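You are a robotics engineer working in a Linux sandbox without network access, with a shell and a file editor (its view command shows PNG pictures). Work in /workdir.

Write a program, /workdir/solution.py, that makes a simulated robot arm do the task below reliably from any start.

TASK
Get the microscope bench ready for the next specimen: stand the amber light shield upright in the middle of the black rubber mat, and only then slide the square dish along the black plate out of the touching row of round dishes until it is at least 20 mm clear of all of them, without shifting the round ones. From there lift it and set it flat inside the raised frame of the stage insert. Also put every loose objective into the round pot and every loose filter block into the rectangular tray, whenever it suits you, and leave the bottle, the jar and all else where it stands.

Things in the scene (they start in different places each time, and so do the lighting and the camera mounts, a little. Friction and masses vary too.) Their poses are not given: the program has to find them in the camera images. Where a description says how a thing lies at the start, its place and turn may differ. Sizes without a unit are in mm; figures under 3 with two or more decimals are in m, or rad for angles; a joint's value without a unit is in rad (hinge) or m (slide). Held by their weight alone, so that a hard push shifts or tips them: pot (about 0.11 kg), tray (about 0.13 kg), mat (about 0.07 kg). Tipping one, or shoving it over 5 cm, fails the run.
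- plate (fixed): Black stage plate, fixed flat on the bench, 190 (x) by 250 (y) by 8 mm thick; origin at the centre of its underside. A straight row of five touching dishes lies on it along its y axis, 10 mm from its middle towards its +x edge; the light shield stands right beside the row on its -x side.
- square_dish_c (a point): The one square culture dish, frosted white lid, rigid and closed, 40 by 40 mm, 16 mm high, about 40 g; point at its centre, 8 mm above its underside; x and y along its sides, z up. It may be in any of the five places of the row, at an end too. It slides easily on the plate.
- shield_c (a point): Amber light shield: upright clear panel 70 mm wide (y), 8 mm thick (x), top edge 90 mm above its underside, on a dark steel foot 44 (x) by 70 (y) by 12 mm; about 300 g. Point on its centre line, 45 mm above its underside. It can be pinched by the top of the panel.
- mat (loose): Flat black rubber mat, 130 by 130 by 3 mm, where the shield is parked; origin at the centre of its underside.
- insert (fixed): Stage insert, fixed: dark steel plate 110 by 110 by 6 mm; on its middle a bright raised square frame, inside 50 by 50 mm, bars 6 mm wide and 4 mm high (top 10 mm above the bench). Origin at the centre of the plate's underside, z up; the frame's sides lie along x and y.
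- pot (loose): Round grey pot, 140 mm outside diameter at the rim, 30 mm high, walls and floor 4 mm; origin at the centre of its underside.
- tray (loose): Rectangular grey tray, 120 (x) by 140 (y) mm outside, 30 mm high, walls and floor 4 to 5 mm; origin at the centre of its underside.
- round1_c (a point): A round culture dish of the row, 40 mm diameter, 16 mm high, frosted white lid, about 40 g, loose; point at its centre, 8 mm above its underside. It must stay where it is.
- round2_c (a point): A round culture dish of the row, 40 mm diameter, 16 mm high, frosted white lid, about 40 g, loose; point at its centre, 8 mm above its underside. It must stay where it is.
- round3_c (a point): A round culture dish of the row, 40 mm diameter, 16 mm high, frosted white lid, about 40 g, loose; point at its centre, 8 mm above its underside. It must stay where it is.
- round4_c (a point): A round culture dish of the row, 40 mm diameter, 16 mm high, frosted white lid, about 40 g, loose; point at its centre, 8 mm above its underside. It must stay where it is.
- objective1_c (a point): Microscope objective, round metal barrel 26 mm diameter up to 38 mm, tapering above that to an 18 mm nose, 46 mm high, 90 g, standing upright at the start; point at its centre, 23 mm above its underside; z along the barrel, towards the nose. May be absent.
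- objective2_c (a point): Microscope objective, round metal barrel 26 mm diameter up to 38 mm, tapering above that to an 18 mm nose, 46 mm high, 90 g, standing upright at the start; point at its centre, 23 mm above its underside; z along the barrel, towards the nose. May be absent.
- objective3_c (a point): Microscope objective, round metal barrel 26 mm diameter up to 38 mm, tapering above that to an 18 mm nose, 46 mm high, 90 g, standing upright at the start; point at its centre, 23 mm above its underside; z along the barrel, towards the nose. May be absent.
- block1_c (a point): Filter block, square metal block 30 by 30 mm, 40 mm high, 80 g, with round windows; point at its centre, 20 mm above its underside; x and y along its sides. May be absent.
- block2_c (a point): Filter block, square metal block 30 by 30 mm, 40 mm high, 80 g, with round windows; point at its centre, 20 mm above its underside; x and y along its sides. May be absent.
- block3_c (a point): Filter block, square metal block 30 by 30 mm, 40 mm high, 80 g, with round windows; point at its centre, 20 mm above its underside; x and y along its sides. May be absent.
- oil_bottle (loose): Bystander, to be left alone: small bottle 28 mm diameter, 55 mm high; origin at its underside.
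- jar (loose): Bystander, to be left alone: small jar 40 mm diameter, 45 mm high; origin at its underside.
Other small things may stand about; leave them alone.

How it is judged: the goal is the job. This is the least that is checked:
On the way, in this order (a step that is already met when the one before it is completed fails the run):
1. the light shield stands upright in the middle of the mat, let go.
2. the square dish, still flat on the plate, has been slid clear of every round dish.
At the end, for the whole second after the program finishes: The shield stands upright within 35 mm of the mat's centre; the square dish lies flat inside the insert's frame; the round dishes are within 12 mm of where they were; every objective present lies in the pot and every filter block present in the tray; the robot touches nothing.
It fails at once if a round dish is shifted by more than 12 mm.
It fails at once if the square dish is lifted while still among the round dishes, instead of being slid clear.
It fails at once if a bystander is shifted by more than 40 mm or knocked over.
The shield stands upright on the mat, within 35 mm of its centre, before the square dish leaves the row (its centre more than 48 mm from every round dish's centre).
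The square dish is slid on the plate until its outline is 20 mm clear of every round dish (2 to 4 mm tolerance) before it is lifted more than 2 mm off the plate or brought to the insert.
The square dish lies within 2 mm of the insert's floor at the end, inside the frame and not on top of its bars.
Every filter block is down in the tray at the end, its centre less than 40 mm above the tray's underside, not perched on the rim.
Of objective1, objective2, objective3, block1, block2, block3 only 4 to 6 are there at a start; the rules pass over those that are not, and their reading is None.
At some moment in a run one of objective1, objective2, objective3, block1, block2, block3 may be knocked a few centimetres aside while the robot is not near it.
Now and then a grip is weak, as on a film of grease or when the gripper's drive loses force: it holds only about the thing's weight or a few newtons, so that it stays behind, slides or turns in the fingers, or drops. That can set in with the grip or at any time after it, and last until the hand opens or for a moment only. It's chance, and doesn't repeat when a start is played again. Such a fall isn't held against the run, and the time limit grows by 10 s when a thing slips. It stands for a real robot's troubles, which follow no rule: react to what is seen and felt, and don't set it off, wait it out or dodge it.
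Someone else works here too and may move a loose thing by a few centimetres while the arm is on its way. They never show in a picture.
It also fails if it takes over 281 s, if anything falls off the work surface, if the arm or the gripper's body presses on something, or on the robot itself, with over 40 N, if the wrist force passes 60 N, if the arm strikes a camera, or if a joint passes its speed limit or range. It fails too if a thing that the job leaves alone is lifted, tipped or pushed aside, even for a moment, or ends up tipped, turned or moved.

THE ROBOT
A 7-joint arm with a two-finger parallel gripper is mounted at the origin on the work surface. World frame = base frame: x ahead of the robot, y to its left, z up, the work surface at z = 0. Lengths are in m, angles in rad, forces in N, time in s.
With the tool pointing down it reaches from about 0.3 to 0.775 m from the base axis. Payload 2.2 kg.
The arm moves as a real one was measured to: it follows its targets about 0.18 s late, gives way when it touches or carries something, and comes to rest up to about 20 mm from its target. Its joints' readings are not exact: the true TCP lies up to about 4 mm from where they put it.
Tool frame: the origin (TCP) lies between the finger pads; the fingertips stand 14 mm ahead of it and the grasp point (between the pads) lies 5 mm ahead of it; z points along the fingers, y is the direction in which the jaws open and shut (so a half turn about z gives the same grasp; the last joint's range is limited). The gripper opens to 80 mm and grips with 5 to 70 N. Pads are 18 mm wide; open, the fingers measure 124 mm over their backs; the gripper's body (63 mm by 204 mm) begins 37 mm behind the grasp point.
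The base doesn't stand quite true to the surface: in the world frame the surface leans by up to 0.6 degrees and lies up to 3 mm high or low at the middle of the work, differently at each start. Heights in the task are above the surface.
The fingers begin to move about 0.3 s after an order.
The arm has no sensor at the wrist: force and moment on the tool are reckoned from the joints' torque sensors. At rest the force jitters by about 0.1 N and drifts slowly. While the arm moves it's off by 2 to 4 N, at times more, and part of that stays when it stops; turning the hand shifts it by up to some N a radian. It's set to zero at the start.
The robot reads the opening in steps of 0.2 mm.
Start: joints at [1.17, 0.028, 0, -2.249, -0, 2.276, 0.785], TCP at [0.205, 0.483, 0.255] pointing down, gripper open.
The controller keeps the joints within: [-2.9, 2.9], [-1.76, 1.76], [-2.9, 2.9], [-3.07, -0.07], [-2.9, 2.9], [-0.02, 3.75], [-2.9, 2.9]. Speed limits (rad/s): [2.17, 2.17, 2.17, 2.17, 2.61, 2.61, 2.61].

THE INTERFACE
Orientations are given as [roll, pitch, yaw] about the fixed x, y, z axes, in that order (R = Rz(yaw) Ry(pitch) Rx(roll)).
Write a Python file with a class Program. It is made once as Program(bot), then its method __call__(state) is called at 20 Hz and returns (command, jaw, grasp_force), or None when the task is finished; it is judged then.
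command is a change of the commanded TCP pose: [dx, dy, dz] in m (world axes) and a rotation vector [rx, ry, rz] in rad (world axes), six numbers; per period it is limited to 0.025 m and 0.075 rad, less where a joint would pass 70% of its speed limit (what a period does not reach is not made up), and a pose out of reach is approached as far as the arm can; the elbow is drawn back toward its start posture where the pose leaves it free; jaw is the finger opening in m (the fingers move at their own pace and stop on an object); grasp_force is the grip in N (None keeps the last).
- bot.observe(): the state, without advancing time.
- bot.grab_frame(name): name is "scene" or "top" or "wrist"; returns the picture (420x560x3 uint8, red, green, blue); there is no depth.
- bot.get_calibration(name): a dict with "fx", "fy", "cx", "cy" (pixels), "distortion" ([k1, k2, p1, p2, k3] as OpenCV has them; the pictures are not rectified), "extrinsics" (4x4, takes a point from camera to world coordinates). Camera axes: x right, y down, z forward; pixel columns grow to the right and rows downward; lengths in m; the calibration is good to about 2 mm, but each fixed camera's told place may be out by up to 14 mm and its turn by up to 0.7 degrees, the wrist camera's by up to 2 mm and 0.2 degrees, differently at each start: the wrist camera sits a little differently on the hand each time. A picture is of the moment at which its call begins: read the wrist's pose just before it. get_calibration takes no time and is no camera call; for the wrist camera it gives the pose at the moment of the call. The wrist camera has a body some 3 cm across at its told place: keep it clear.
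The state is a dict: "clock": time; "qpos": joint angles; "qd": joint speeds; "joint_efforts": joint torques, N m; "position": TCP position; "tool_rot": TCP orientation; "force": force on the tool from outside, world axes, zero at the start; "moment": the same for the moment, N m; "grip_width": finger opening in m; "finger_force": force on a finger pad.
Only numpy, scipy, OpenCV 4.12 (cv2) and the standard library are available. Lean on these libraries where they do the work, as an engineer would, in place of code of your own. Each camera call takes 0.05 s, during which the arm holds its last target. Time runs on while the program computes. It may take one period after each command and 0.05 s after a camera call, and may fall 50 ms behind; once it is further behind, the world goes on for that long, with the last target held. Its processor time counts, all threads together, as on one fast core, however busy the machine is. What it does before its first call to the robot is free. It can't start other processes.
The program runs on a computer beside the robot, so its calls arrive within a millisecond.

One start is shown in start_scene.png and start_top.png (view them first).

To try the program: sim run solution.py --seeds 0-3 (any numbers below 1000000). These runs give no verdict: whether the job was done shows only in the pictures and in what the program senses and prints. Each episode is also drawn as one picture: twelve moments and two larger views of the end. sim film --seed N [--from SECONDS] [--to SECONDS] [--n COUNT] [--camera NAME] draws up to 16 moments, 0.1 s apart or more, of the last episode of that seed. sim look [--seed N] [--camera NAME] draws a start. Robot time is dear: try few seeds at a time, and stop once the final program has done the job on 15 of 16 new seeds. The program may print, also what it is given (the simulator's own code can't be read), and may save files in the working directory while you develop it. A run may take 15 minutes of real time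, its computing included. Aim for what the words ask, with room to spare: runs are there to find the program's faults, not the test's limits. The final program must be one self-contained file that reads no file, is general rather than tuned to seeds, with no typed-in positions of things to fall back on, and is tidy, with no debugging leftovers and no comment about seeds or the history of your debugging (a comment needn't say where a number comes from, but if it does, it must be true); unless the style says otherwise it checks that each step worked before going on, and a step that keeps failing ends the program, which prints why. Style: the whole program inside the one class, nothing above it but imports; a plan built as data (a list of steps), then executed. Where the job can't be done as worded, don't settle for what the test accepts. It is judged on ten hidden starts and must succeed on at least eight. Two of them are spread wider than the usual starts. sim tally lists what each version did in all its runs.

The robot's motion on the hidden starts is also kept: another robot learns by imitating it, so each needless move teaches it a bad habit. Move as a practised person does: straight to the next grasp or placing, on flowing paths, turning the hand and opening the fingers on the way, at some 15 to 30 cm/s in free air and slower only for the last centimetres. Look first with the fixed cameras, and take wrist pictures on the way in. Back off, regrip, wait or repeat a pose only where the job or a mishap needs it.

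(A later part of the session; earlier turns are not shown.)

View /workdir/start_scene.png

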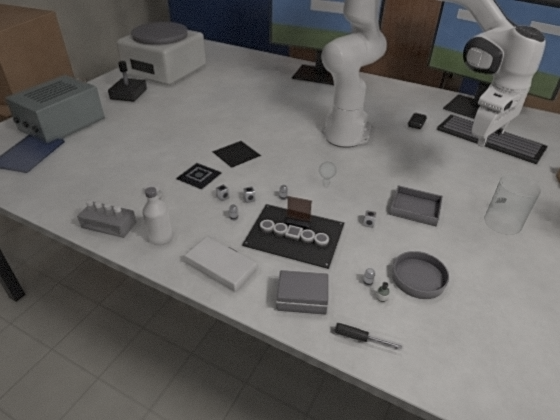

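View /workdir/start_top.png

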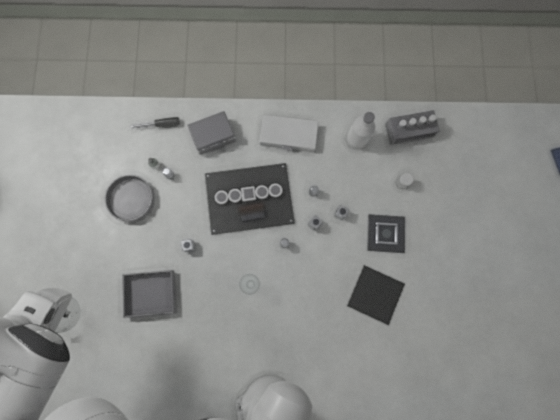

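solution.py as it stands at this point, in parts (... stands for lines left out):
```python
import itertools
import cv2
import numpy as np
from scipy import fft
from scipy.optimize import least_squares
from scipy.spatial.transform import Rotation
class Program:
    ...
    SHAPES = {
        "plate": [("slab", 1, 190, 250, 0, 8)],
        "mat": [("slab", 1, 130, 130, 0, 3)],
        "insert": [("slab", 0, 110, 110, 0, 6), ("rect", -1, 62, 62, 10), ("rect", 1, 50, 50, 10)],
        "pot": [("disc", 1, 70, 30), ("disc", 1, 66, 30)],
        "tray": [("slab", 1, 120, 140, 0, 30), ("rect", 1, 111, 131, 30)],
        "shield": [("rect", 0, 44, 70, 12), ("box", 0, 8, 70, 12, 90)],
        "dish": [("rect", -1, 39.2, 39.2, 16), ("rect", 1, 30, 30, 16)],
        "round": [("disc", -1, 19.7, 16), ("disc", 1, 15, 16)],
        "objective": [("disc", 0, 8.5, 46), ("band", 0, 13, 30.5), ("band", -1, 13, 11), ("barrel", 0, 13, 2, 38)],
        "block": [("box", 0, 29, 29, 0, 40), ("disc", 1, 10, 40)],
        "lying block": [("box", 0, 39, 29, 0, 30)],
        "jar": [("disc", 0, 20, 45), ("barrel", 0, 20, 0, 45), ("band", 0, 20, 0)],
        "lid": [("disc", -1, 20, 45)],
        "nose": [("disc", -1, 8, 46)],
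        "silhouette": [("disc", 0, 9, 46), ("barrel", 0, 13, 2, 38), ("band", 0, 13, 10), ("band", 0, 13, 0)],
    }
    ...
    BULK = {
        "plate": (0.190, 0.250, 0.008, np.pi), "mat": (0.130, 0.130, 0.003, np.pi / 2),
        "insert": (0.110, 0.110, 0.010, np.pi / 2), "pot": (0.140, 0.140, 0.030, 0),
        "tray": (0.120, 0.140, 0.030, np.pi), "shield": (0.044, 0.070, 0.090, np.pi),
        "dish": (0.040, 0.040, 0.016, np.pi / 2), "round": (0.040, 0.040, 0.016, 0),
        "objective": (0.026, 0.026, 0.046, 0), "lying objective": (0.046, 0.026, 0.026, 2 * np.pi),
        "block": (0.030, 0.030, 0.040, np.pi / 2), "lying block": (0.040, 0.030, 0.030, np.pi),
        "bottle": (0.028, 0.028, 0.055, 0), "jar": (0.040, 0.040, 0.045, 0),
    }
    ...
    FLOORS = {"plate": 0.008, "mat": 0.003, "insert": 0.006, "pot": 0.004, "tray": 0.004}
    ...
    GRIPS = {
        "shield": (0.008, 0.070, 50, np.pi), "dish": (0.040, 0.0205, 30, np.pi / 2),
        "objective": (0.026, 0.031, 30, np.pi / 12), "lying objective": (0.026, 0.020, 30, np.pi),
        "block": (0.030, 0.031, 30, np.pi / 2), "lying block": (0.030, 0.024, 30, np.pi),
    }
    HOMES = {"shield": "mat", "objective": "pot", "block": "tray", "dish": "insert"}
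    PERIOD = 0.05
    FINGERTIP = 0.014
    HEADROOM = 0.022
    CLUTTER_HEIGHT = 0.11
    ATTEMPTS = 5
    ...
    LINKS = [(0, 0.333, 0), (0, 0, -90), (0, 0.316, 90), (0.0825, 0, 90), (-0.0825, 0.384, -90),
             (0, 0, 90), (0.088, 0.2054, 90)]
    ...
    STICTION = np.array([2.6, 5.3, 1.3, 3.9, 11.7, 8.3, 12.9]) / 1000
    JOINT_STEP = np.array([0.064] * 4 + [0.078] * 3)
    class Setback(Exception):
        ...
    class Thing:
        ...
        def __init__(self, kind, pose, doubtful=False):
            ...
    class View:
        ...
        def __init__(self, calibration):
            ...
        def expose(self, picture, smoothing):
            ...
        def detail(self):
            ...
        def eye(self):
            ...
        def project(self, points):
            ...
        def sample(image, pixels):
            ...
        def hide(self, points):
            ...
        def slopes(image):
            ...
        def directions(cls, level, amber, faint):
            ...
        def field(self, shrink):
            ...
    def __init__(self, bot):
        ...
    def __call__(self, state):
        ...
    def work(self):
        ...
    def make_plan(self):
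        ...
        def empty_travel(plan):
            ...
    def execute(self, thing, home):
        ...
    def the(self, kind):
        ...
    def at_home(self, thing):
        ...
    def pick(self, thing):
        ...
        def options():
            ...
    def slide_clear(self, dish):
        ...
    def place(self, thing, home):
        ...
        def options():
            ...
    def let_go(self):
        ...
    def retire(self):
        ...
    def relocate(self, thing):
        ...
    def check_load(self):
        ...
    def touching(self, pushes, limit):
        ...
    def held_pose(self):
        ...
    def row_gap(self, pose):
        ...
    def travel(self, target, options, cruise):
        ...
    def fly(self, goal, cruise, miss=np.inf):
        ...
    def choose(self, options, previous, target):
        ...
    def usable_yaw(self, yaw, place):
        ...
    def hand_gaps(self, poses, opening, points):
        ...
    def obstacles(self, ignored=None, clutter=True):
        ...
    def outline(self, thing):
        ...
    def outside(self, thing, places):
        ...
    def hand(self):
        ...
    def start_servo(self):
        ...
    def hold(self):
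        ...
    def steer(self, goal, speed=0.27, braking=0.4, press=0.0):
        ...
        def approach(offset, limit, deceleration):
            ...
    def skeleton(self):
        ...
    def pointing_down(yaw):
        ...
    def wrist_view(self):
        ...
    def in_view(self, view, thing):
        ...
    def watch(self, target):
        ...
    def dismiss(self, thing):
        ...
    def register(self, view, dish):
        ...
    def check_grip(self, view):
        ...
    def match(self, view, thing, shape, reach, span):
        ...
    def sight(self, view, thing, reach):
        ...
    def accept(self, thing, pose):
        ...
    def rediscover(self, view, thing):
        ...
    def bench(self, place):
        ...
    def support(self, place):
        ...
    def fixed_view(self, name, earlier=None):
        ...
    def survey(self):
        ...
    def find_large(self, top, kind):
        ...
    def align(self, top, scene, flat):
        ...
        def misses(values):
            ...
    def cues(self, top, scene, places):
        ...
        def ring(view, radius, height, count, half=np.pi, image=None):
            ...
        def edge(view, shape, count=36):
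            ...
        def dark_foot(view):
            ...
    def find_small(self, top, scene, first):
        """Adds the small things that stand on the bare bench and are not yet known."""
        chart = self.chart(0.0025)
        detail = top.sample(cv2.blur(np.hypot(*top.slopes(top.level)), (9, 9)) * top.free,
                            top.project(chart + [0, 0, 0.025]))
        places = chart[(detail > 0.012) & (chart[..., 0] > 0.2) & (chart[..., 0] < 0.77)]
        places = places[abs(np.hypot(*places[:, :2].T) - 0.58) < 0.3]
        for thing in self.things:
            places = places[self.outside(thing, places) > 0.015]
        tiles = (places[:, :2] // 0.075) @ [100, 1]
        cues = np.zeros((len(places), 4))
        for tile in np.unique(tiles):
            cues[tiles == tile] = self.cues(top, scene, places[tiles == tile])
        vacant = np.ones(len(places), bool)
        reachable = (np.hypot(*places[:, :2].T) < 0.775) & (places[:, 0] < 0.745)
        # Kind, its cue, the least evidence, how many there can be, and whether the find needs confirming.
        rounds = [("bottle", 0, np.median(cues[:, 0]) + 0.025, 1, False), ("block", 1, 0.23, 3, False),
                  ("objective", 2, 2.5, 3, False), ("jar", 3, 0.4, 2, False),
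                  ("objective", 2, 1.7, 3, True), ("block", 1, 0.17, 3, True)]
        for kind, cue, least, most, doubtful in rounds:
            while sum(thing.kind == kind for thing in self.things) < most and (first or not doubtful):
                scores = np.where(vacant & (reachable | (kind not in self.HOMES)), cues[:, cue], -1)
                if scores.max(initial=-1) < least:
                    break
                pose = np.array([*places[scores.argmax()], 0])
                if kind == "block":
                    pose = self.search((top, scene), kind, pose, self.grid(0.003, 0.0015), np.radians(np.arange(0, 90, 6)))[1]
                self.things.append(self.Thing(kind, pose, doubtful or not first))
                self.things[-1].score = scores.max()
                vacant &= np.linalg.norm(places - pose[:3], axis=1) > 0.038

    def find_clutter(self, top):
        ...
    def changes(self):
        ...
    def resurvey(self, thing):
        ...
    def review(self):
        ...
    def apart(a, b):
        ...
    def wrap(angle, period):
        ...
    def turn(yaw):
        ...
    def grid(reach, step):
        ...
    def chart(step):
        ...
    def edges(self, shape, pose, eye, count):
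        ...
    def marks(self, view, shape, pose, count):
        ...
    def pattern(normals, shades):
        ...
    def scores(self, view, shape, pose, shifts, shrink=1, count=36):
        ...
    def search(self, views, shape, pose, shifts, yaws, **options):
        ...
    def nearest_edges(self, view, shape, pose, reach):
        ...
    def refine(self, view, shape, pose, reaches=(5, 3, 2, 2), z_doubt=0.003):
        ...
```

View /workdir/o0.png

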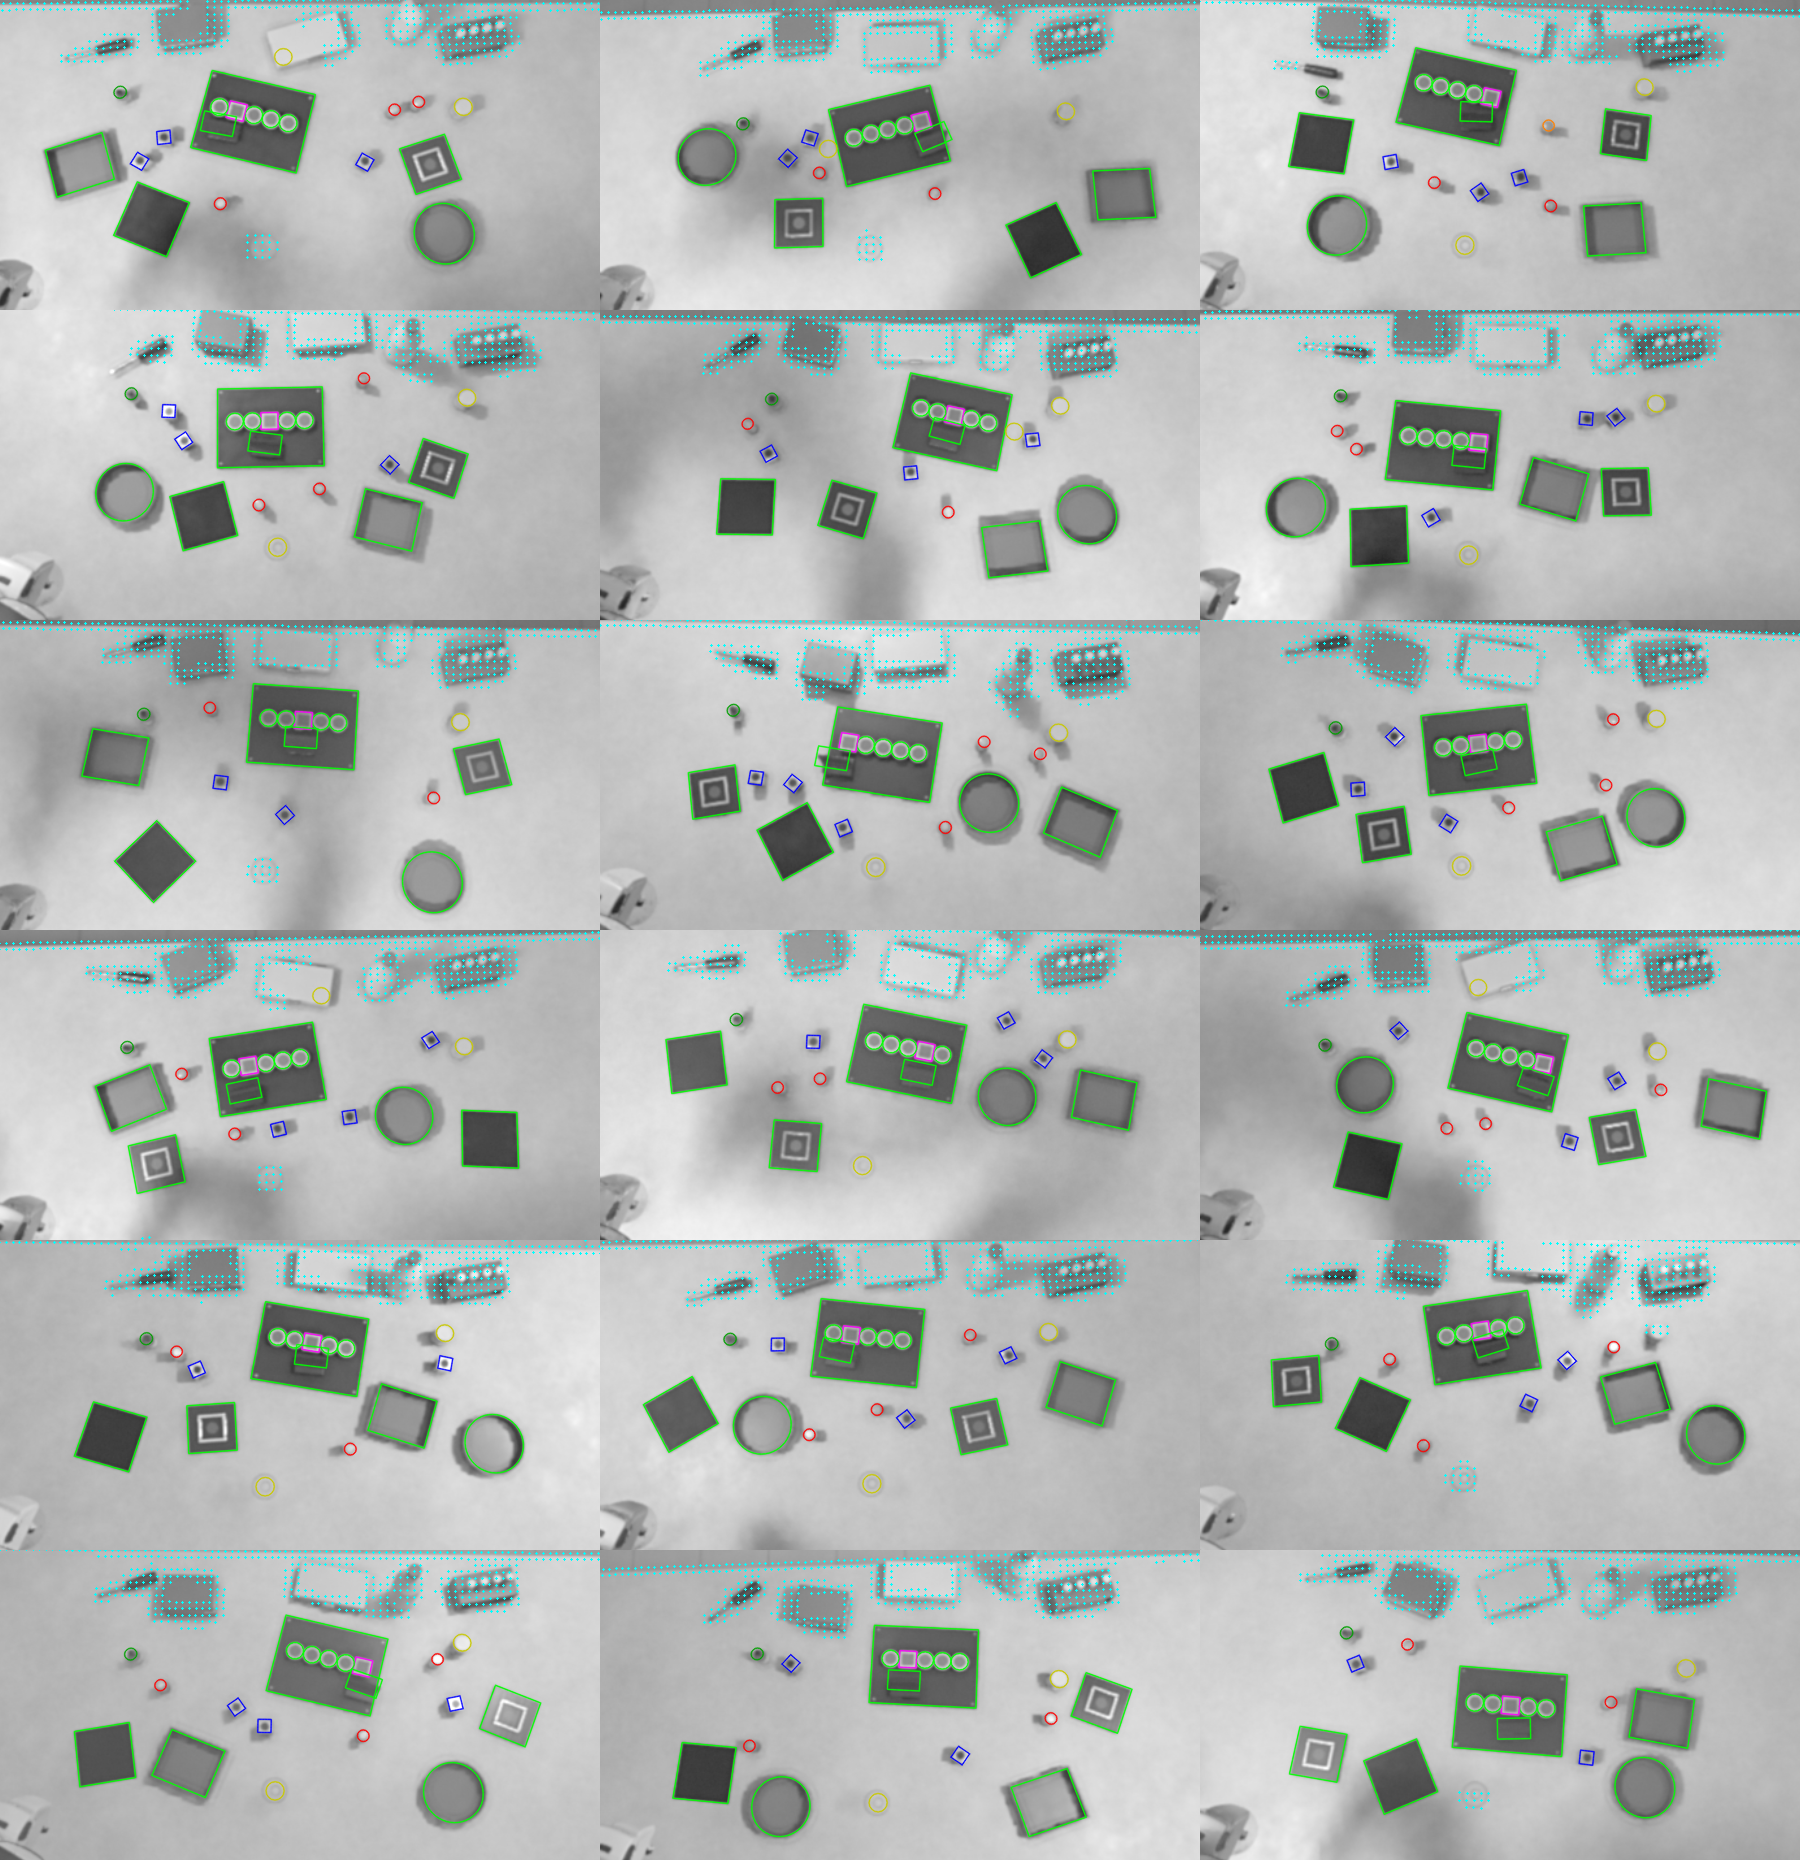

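```bash
cd /workdir; python3 - <<'E'
s=open('solution.py').read()
s=s.replace('''("objective", 2, 2.5, 3, False), ("jar", 3, 0.4, 2, False),''','''("jar", 3, 0.7, 1, False), ("objective", 2, 2.6, 3, False), ("jar", 3, 0.33, 1, False),''')
open('solution.py','w').write(s)
E
cat > tail.py <<'E'


import pickle as _pk, os as _os, time as _tm
_Base = Program
class Program(_Base):
    def __init__(s, bot):
        super().__init__(bot); s.L=[]; s.V=[]; s.E=[]; s.phase=''
        g=bot.grab_frame
        class B:
            observe=staticmethod(bot.observe); get_calibration=staticmethod(bot.get_calibration)
            @staticmethod
            def grab_frame(n):
                c=bot.get_calibration(n); im=g(n); s.V.append(dict(name=n,st=s.state,cal=c,im=im,fits=[],load=s.load and (s.load.shape,s.grip.copy()))); return im
        s.bot=B
    def ev(s,*a):
        np.set_printoptions(precision=1,suppress=True,linewidth=200); s.E.append((s.state['clock'],)+a); print('%.2f'%s.state['clock'],*a)
    def __call__(s, st):
        t=_tm.process_time()
        try: r=super().__call__(st)
        except Exception:
            import traceback; print(traceback.format_exc()); r=None
        if hasattr(s,'aim'): s.L.append((st,s.aim.copy(),s.error.copy(),r and r[1],s.phase,_tm.process_time()-t,s.sent[0].copy()))
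        if r is None:
            s.ev('END',[t.kind for t in s.things if t.kind in s.HOMES and s.at_home(t)],'cpu max',round(max([l[5] for l in s.L]+[0]),3))
            for n in('top','scene'): s.bot.grab_frame(n)
            _pk.dump(dict(L=s.L,V=s.V,E=s.E,things=[(t.shape,t.pose) for t in s.things]),open('/workdir/r/%03d_%d.pkl'%(len(_os.listdir('/workdir/r')),_os.getpid()),'wb'))
        return r
    def match(s,view,thing,shape,reach,span):
        q,p=super().match(view,thing,shape,reach,span); s.V[-1]['fits'].append((shape,q,p.copy(),thing.pose.copy(),reach,s.in_view(view,thing))); return q,p
    def survey(s):
        super().survey(); s.ev('survey',' '.join(t.kind[:3]+'?'*t.doubtful for t in s.things[11:]))
    def accept(s,thing,pose):
        d=s.apart(pose,thing.pose)
        if d>(0.008 if thing.seen_at>0 else .018): s.ev('  jump',thing.kind,(pose-thing.pose)*[1e3,1e3,1e3,57.3])
        super().accept(thing,pose)
    def pick(s,t):
        s.phase='pick'; yield from super().pick(t); s.g0=(s.hand-s.goal)*[1e3,1e3,1e3,57.3]; s.w0=s.state['grip_width']*1000; s.t0=s.state['clock']
    def slide_clear(s,t):
        s.phase='slide'; n=len(s.L); h=s.hand; yield from super().slide_clear(t)
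        if len(s.L)>n:
            d=(np.array([l[0]['position'] for l in s.L[n:]])-h[:3])@s.turn(s.the('plate').pose[3])*1000; s.ev('  slide min',d.min(0),'max',d.max(0))
    def place(s,t,h):
        s.phase='place'; yield from super().place(t,h)
        s.ev(t.shape,'grasp@%.1f'%s.t0,s.g0,'w %.1f'%s.w0,'grip',s.grip*[1e3,1e3,1e3,57.3],'rel',s.r0,'at',((t.pose-h.pose)[:3]@s.turn(h.pose[3]))*1000)
    def let_go(s):
        s.r0=(s.hand-s.goal)*[1e3,1e3,1e3,57.3]; s.phase='release'; yield from super().let_go()
E
mkdir -p r; cat > go.sh <<'E'
cd /workdir; cat solution.py tail.py $2 > dev.py; sim run dev.py --seeds $1
E
time sh go.sh 0
```

```text
seed 0: stopped at 68.69 s: the program stopped with an error, or used up its computing time (68.69 s, 1.54 s of it while the program computed)
  peaks (forces smoothed over 0.04 s; joint_speed as a share of its limit): {'wrist_N': 8.53, 'joint_speed': 0.6}; upsets: ['objective2 knocked at 49.5 s']
  printed:
    Traceback (most recent call last):
      File "/workdir/dev.py", line 1087, in __call__
        _pk.dump(dict(L=s.L,V=s.V,E=s.E,things=[(t.shape,t.pose) for t in s.things]),open('/workdir/r/%03d_%d.pkl'%(len(_os.listdir('/workdir/r')),_os.getpid()),'wb'))
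        ~~~~~~~~^^^^^^^^^^^^^^^^^^^^^^^^^^^^^^^^^^^^^^^^^^^^^^^^^^^^^^^^^^^^^^^^^^^^^^^^^^^^^^^^^^^^^^^^^^^^^^^^^^^^^^^^^^^^^^^^^^^^^^^^^^^^^^^^^^^^^^^^^^^^^^^^^^^^^^^
    OSError: [Errno 27] File too large
    0.00 survey bot blo blo blo jar obj obj obj
    9.65 shield grasp@5.7 [1.5 0.3 0.1 0.5] w 7.7 grip [ -0.1  -0.6 -83.6 -90.1] rel [-0.2  0.7 -2.8  0. ] at [-0.8 -2.3  2.9]
    17.85 objective grasp@12.8 [ 1.7  1.3 -0.6 -0. ] w 25.2 grip [  0.    0.  -30.4 -90. ] rel [ 1.4  0.3 -0.7  0.3] at [17.2 27.6  3.7]
    25.55 objective grasp@21.2 [ 0.4 -0.2  0.9  0. ] w 25.2 grip [  0.    0.  -31.9 -90. ] rel [ 0.5 -0.8  0.4 -0. ] at [  1.3 -31.3   4.1]
    33.55 objective grasp@28.9 [ 0.2 -0.8  0.9  0.1] w 25.2 grip [  0.    0.  -31.9 -90. ] rel [ 0.1 -0.3  0.1  0. ] at [-30.1  -1.5   3.4]
    39.45   jump tray [ 4.5 16.   0.4  0.2]
    40.05   jump tray [-8.2  2.7  0.2 -0.1]
    42.85 block grasp@36.5 [ 1.2 -0.7  0.2 -0.1] w 29.7 grip [  0.    0.  -31.2  90. ] rel [-2.3 -3.  -1.8  0.2] at [-1.7 -1.1  4.2]
    47.00   jump tray [ 14.9 -14.6  -1.6  -0.5]
    47.00   jump block [-10.6  14.3  -1.5  -0.1]
    48.20   jump tray [-14.2   8.5   0.6   0.5]
    49.10   jump block [13.3 -8.4 -0.6 -0.2]
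    51.25 block grasp@46.2 [ 1.8  1.   0.8 -0.1] w 30.0 grip [  0.    0.  -31.8   0. ] rel [ 0.5  1.1 -0.9 -0.2] at [  2.1 -41.5   3.4]
    55.20   jump tray [-3.2  7.5  0.8 -0.2]
    58.05 block grasp@54.1 [ 0.8  0.6  0.7 -0.1] w 29.7 grip [  0.    0.  -31.7 -90. ] rel [ 0.7  0.3 -0.8  0. ] at [ 1.6 41.   3.2]
    63.30   slide min [-66.5  -0.2  -0.3] max [0.  3.4 0. ]
    67.45 dish grasp@62.0 [ 1.6  0.8 -0.9 -0. ] w 39.7 grip [  0.4  -0.6 -18.6 -90.1] rel [ 1.5 -0.4  2.8  0.1] at [ 1.  -2.1  7.5]
    68.05 END ['dish', 'shield', 'block', 'block', 'block', 'objective', 'objective', 'objective'] cpu max 0.32
seed 0 drawn, picture: /workdir/pics/film_44_0.png
1 run

real	1m21.740s
user	0m0.024s
sys	0m0.012s
```

View /workdir/pics/film_44_0.png

```bash
cd /workdir; ls -la r; wc -l solution.py; sim tally
```

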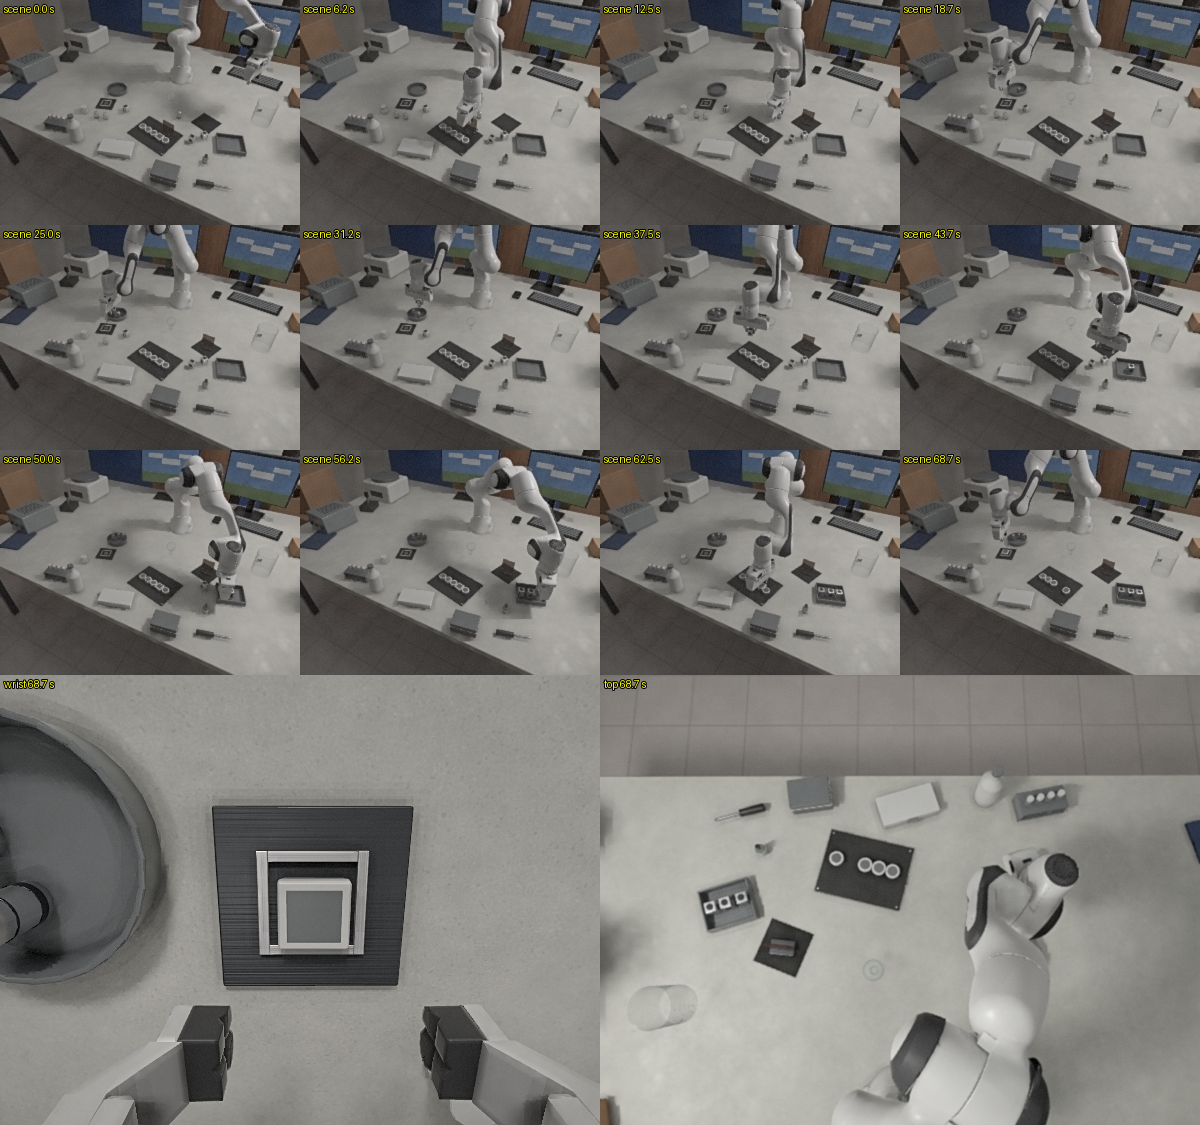

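```text
total 65544
drwxr-xr-x 2 agent agent     4096 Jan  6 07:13 .
drwxr-xr-x 6 agent agent     4096 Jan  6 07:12 ..
-rw-r--r-- 1 agent agent 67108864 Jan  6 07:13 000_17419.pkl
1061 solution.py
version 1, probe.py: 2 runs, on seeds 0-1; peak wrist force 1 N, highest fall 0 mm, largest shift of a thing to be left alone 0 mm
version 2, still.py: 40 runs, on seeds 0-39; peak wrist force 0 N, highest fall 0 mm, largest shift of a thing to be left alone 0 mm
version 3, ctl.py: 1 runs, on seeds 0; peak wrist force 9 N, highest fall 0 mm, largest shift of a thing to be left alone 0 mm
version 4, dev.py: 1 runs, on seeds 0; peak wrist force 8 N, highest fall 3 mm, largest shift of a thing to be left alone 4 mm
The program as it stands hasn't run.
```

```bash
cd /workdir; rm r/*; sed -i "s/cal=c,im=im,/cal=c,im=im,/; s/^            _pk.dump(dict(L=s.L/            for v in s.V: v['im']=cv2.imencode('.jpg',v['im'],[1,98,cv2.IMWRITE_JPEG_SAMPLING_FACTOR,cv2.IMWRITE_JPEG_SAMPLING_FACTOR_444])[1]\n&/" tail.py; sed -i "s/s.ev('END',/s.ev('END #%d'%_os.getpid(),/" tail.py; time sh go.sh 0-2; ls -la r
cat > an.py <<'E'
import pickle,glob,numpy as np,cv2,sys
from solution import Program
np.set_printoptions(precision=1,suppress=True,linewidth=220)
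def load(k):
    D=pickle.load(open(glob.glob(f'/workdir/r/*_{k}.pkl')[0] if int(k)>999 else sorted(glob.glob('/workdir/r/*'))[int(k)],'rb'))
    return D
def img(v): return cv2.imdecode(v['im'],1)
def tile(v,P=Program(None)):
    im=cv2.convertScaleAbs(img(v)[...,::-1],alpha=1.3);w=P.View(v['cal'])
    for sh,q,p,*_ in v['fits']:
        for x in P.marks(w,sh,p,70)[1]:cv2.circle(im,np.int32(np.round(x)),1,(0,255,0) if q>=.5 else (0,0,255),-1)
    cv2.putText(im,'%.2f '%v['st']['clock']+' '.join('%s %.2f'%(f[0][:4],f[1]) for f in v['fits']),(3,16),0,.55,(0,255,255),2);return im
def sheet(vs,name='m.png',n=3):
    T=[tile(v) for v in vs]
    while len(T)%n:T.append(T[0]*0)
    cv2.imwrite(name,np.vstack([np.hstack(T[j:j+n]) for j in range(0,len(T),n)]))
def dump(D,a,b):
    for st,aim,e,jaw,ph,cpu,sent in D['L']:
        if a<=st['clock']<=b:print('%.2f'%st['clock'],ph[:4],st['position']*1e3,'aim',aim*[1e3,1e3,1e3,57.3],'e',e*1e3,'F',st['force'],'w %.1f'%(st['grip_width']*1e3),'ff %.1f'%st['finger_force'],'jaw',jaw and round(jaw*1e3),'cpu %d'%(cpu*1e3))
def fits(D,a=0,b=1e9,only=None):
    for v in D['V']:
        if a<=v['st']['clock']<=b:
            for sh,q,p,p0,r,iv in v['fits']:
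                if not only or sh in only:print('%.2f'%v['st']['clock'],'z%.0f'%(v['st']['position'][2]*1e3),sh,'%.2f'%q,p*[1e3,1e3,1e3,57.3],'view %.2f'%iv,r,v['load'] and v['load'][1]*[1e3,1e3,1e3,57.3])
E
```

```text
seed 0: ran (76.68 s, 2.48 s of it while the program computed)
  peaks (forces smoothed over 0.04 s; joint_speed as a share of its limit): {'wrist_N': 10.78, 'joint_speed': 0.57}; upsets: ['objective2 knocked at 49.5 s']
  printed:
    0.00 survey bot blo blo blo jar obj obj obj
    Setback at 6.2 s, shield to mat: it slipped from the fingers
    7.12   jump shield [  3.5 -11.9 -39.6   0.5]
    14.72 shield grasp@10.2 [-0.5 -0.   0.8  0. ] w 7.7 grip [  0.8  -0.8 -73.8 -89.9] rel [ 1.   0.5 -2.  -0.1] at [ 1.1 -0.8  2.8]
    22.67 objective grasp@18.1 [ 1.6  1.1 -0.5 -0. ] w 25.2 grip [  0.    0.  -30.5 -90. ] rel [ 0.1 -0.4  0.7 -0.2] at [-14.8 -30.4   3.7]
    30.37 objective grasp@26.1 [ 0.2 -0.2  1.   0. ] w 25.2 grip [  0.   0. -32. -90.] rel [ 0.6 -0.9  0.3  0. ] at [17.3 27.4  4. ]
    39.07 objective grasp@33.8 [ 0.1 -0.4  0.9  0. ] w 25.2 grip [  0.    0.  -31.9 -90. ] rel [ 1.9 -1.1 -0.2 -0. ] at [-25.5  13.3   3.3]
    45.27   jump tray [ 3.2 19.   0.3 -0.2]
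    48.57 block grasp@42.1 [ 1.4 -0.5  0.1 -0. ] w 29.7 grip [  0.    0.  -31.1  90. ] rel [-2.4 -2.6 -1.7  0. ] at [-0.8 -1.3  3.4]
    52.72   jump tray [ 14.8 -13.3  -3.1  -0.7]
    52.72   jump block [-11.7  13.1  -1.6  -0. ]
    54.22   jump tray [-17.6  20.4   2.1   0.9]
    54.52   jump tray [  5.8 -21.    0.2   0. ]
    54.82   jump tray [-2.6  7.8  0.3 -0. ]
    54.82   jump block [14.1 -8.2 -0.1  0.4]
    57.82 block grasp@52.0 [ 1.7  0.9  1.  -0. ] w 30.0 grip [  0.   0. -32.   0.] rel [ 1.   0.5 -0.8  0.2] at [  2.  -41.    2.3]
    61.77   jump tray [-3.3  7.9  0.8 -0.3]
    64.62 block grasp@60.7 [ 1.1  0.5  0.5 -0.1] w 29.7 grip [  0.    0.  -31.5 -90. ] rel [ 0.7  0.3 -0.9  0.1] at [ 1.2 42.3  2.8]
    69.82   slide min [-65.   -0.1  -0.3] max [0.  3.2 0. ]
    74.02 dish grasp@68.6 [ 1.6  0.7 -1.1  0.1] w 39.7 grip [  0.7  -0.6 -18.  -90.1] rel [ 1.7 -0.7  3.3  0.1] at [ 1.2 -2.8  7.5]
    74.62 END #22073 ['dish', 'shield', 'block', 'block', 'block', 'objective', 'objective', 'objective'] cpu max 0.528
seed 1: ran (91.03 s, 2.33 s of it while the program computed)
  peaks (forces smoothed over 0.04 s; joint_speed as a share of its limit): {'wrist_N': 9.97, 'joint_speed': 0.6}; upsets: ['block1 knocked at 41.4 s']
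  printed:
    0.00 survey bot blo blo obj obj jar
    10.48 shield grasp@6.4 [ 1.  -0.6  0.1  0.4] w 7.7 grip [  2.5   1.9 -71.8 -89.5] rel [ 0.9 -1.  -1.1 -0.1] at [ 0.1 -3.2  2.1]
    Setback at 29.7 s, objective to pot: the pot is not where it was expected
    Setback at 44.7 s, objective to pot: the pot is not where it was expected
    45.64   jump pot [-41.9   7.8  -1.3   0. ]
    50.04 objective grasp@14.6 [ 1.  -0.   0.1 -0.3] w 25.2 grip [  0.    0.  -31.1 -90. ] rel [ 0.4  0.9  0.7 -0. ] at [ -0.8 -30.3   4. ]
    50.79   jump block [-36.2  54.8  -1.1   1.9]
    59.29 block grasp@53.1 [ 0.6  0.2  0.2 -0. ] w 29.7 grip [  0.    0.  -31.2 -90. ] rel [ 1.   0.4 -1.3 -0. ] at [ -1.9 -39.2   4.2]
    68.39 objective grasp@63.6 [ 1.8 -1.3 -0.4 -0. ] w 25.2 grip [  0.    0.  -30.6 -90. ] rel [ 0.4  0.3  0.4 -0.5] at [ 0.2 33.9  3.6]
    79.24 block grasp@72.3 [1.9 0.9 0.6 0.1] w 30.0 grip [  0.    0.  -31.6  -0. ] rel [-0.2 -0.   0.3 -0.1] at [-0.6 39.1  3.4]
    84.59   slide min [-62.4  -1.3  -0.2] max [0.  0.  0.2]
    88.24 dish grasp@83.3 [ 1.8 -0.7  0.6 -0.1] w 39.7 grip [  0.    0.  -21.3 -90. ] rel [1.6 0.9 0.6 0. ] at [0.6 3.6 7.3]
    88.84 END #22075 ['dish', 'shield', 'block', 'block', 'objective', 'objective'] cpu max 0.331
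seed 2: ran (72.29 s, 1.94 s of it while the program computed)
  peaks (forces smoothed over 0.04 s; joint_speed as a share of its limit): {'wrist_N': 17.25, 'joint_speed': 0.64}; upsets: ['mat was moved 19 mm at 7.3 s', 'block3 knocked at 55.0 s']
  printed:
    0.00 survey bot blo blo blo obj obj jar obj?
    7.67   jump mat [ 24.6 -10.6  -0.1  -1.9]
    10.32 shield grasp@6.1 [ 0.6 -0.1  0.2  0.5] w 7.7 grip [ -0.7  -0.3 -75.6 -90.4] rel [ 2.6  1.5 -0.9  0. ] at [2.4 0.6 1.6]
    19.27 block grasp@14.0 [1.7 0.9 0.1 0.1] w 29.7 grip [  0.    0.  -31.1 -90. ] rel [ 1.3  0.5 -0.9  0.2] at [  1.3 -39.4   3.7]
    26.82 objective grasp@22.4 [ 1.9 -0.8 -0.6  0. ] w 25.2 grip [  0.    0.  -30.4 -90. ] rel [0.4 0.2 1.6 0.2] at [ 3.3 33.7  4.8]
    Setback at 30.6 s, objective to pot: it slipped from the fingers
    31.42   jump objective [  0.6 -24.8 -19.6   0. ]
    37.38 objective grasp@34.2 [0.5 0.3 0.  0. ] w 25.2 grip [  0.   0. -31. -90.] rel [-0.3 -0.7 11.   0. ] at [  3.5 -36.3   3.9]
    45.58 block grasp@41.0 [ 1.8  1.3 -0.4  0. ] w 29.7 grip [  0.    0.  -30.6 -90. ] rel [ 2.  -0.6 -0.6 -0.1] at [ 1.8 40.7  3.6]
    52.68 block grasp@48.4 [ 1.7 -0.5 -0.3 -0. ] w 29.7 grip [  0.    0.  -30.7 -90. ] rel [ 1.3 -0.5 -0.6 -0. ] at [0.9 0.4 2.6]
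    60.58 objective grasp@56.0 [ 0.4 -0.7  0.6  0.1] w 25.2 grip [  0.    0.  -31.6 -90. ] rel [0.3 0.5 1.1 0.1] at [-29.3   0.3   4.7]
    66.08   slide min [-62.6   0.   -0.4] max [0.3 4.9 0.1]
    69.68 dish grasp@64.7 [0.2 0.1 0.8 0. ] w 39.7 grip [  1.6  -0.1 -19.3 -90.4] rel [1.8 0.4 3.1 0.3] at [ 2.1 -0.8  8. ]
    70.28 END #22077 ['dish', 'shield', 'block', 'block', 'block', 'objective', 'objective', 'objective'] cpu max 0.292
seed 0 drawn, picture: /workdir/pics/film_47_0.png
seed 1 drawn, picture: /workdir/pics/film_47_1.png
seed 2 drawn, picture: /workdir/pics/film_47_2.png
3 run
total 42532
drwxr-xr-x 2 agent agent     4096 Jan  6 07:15 .
drwxr-xr-x 6 agent agent     4096 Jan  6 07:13 ..
-rw-r--r-- 1 agent agent 13120174 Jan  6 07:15 000_22073.pkl
-rw-r--r-- 1 agent agent 19850362 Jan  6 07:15 001_22075.pkl
-rw-r--r-- 1 agent agent 10567149 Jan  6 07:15 002_22077.pkl

real	1m48.585s
user	0m0.023s
sys	0m0.008s
```

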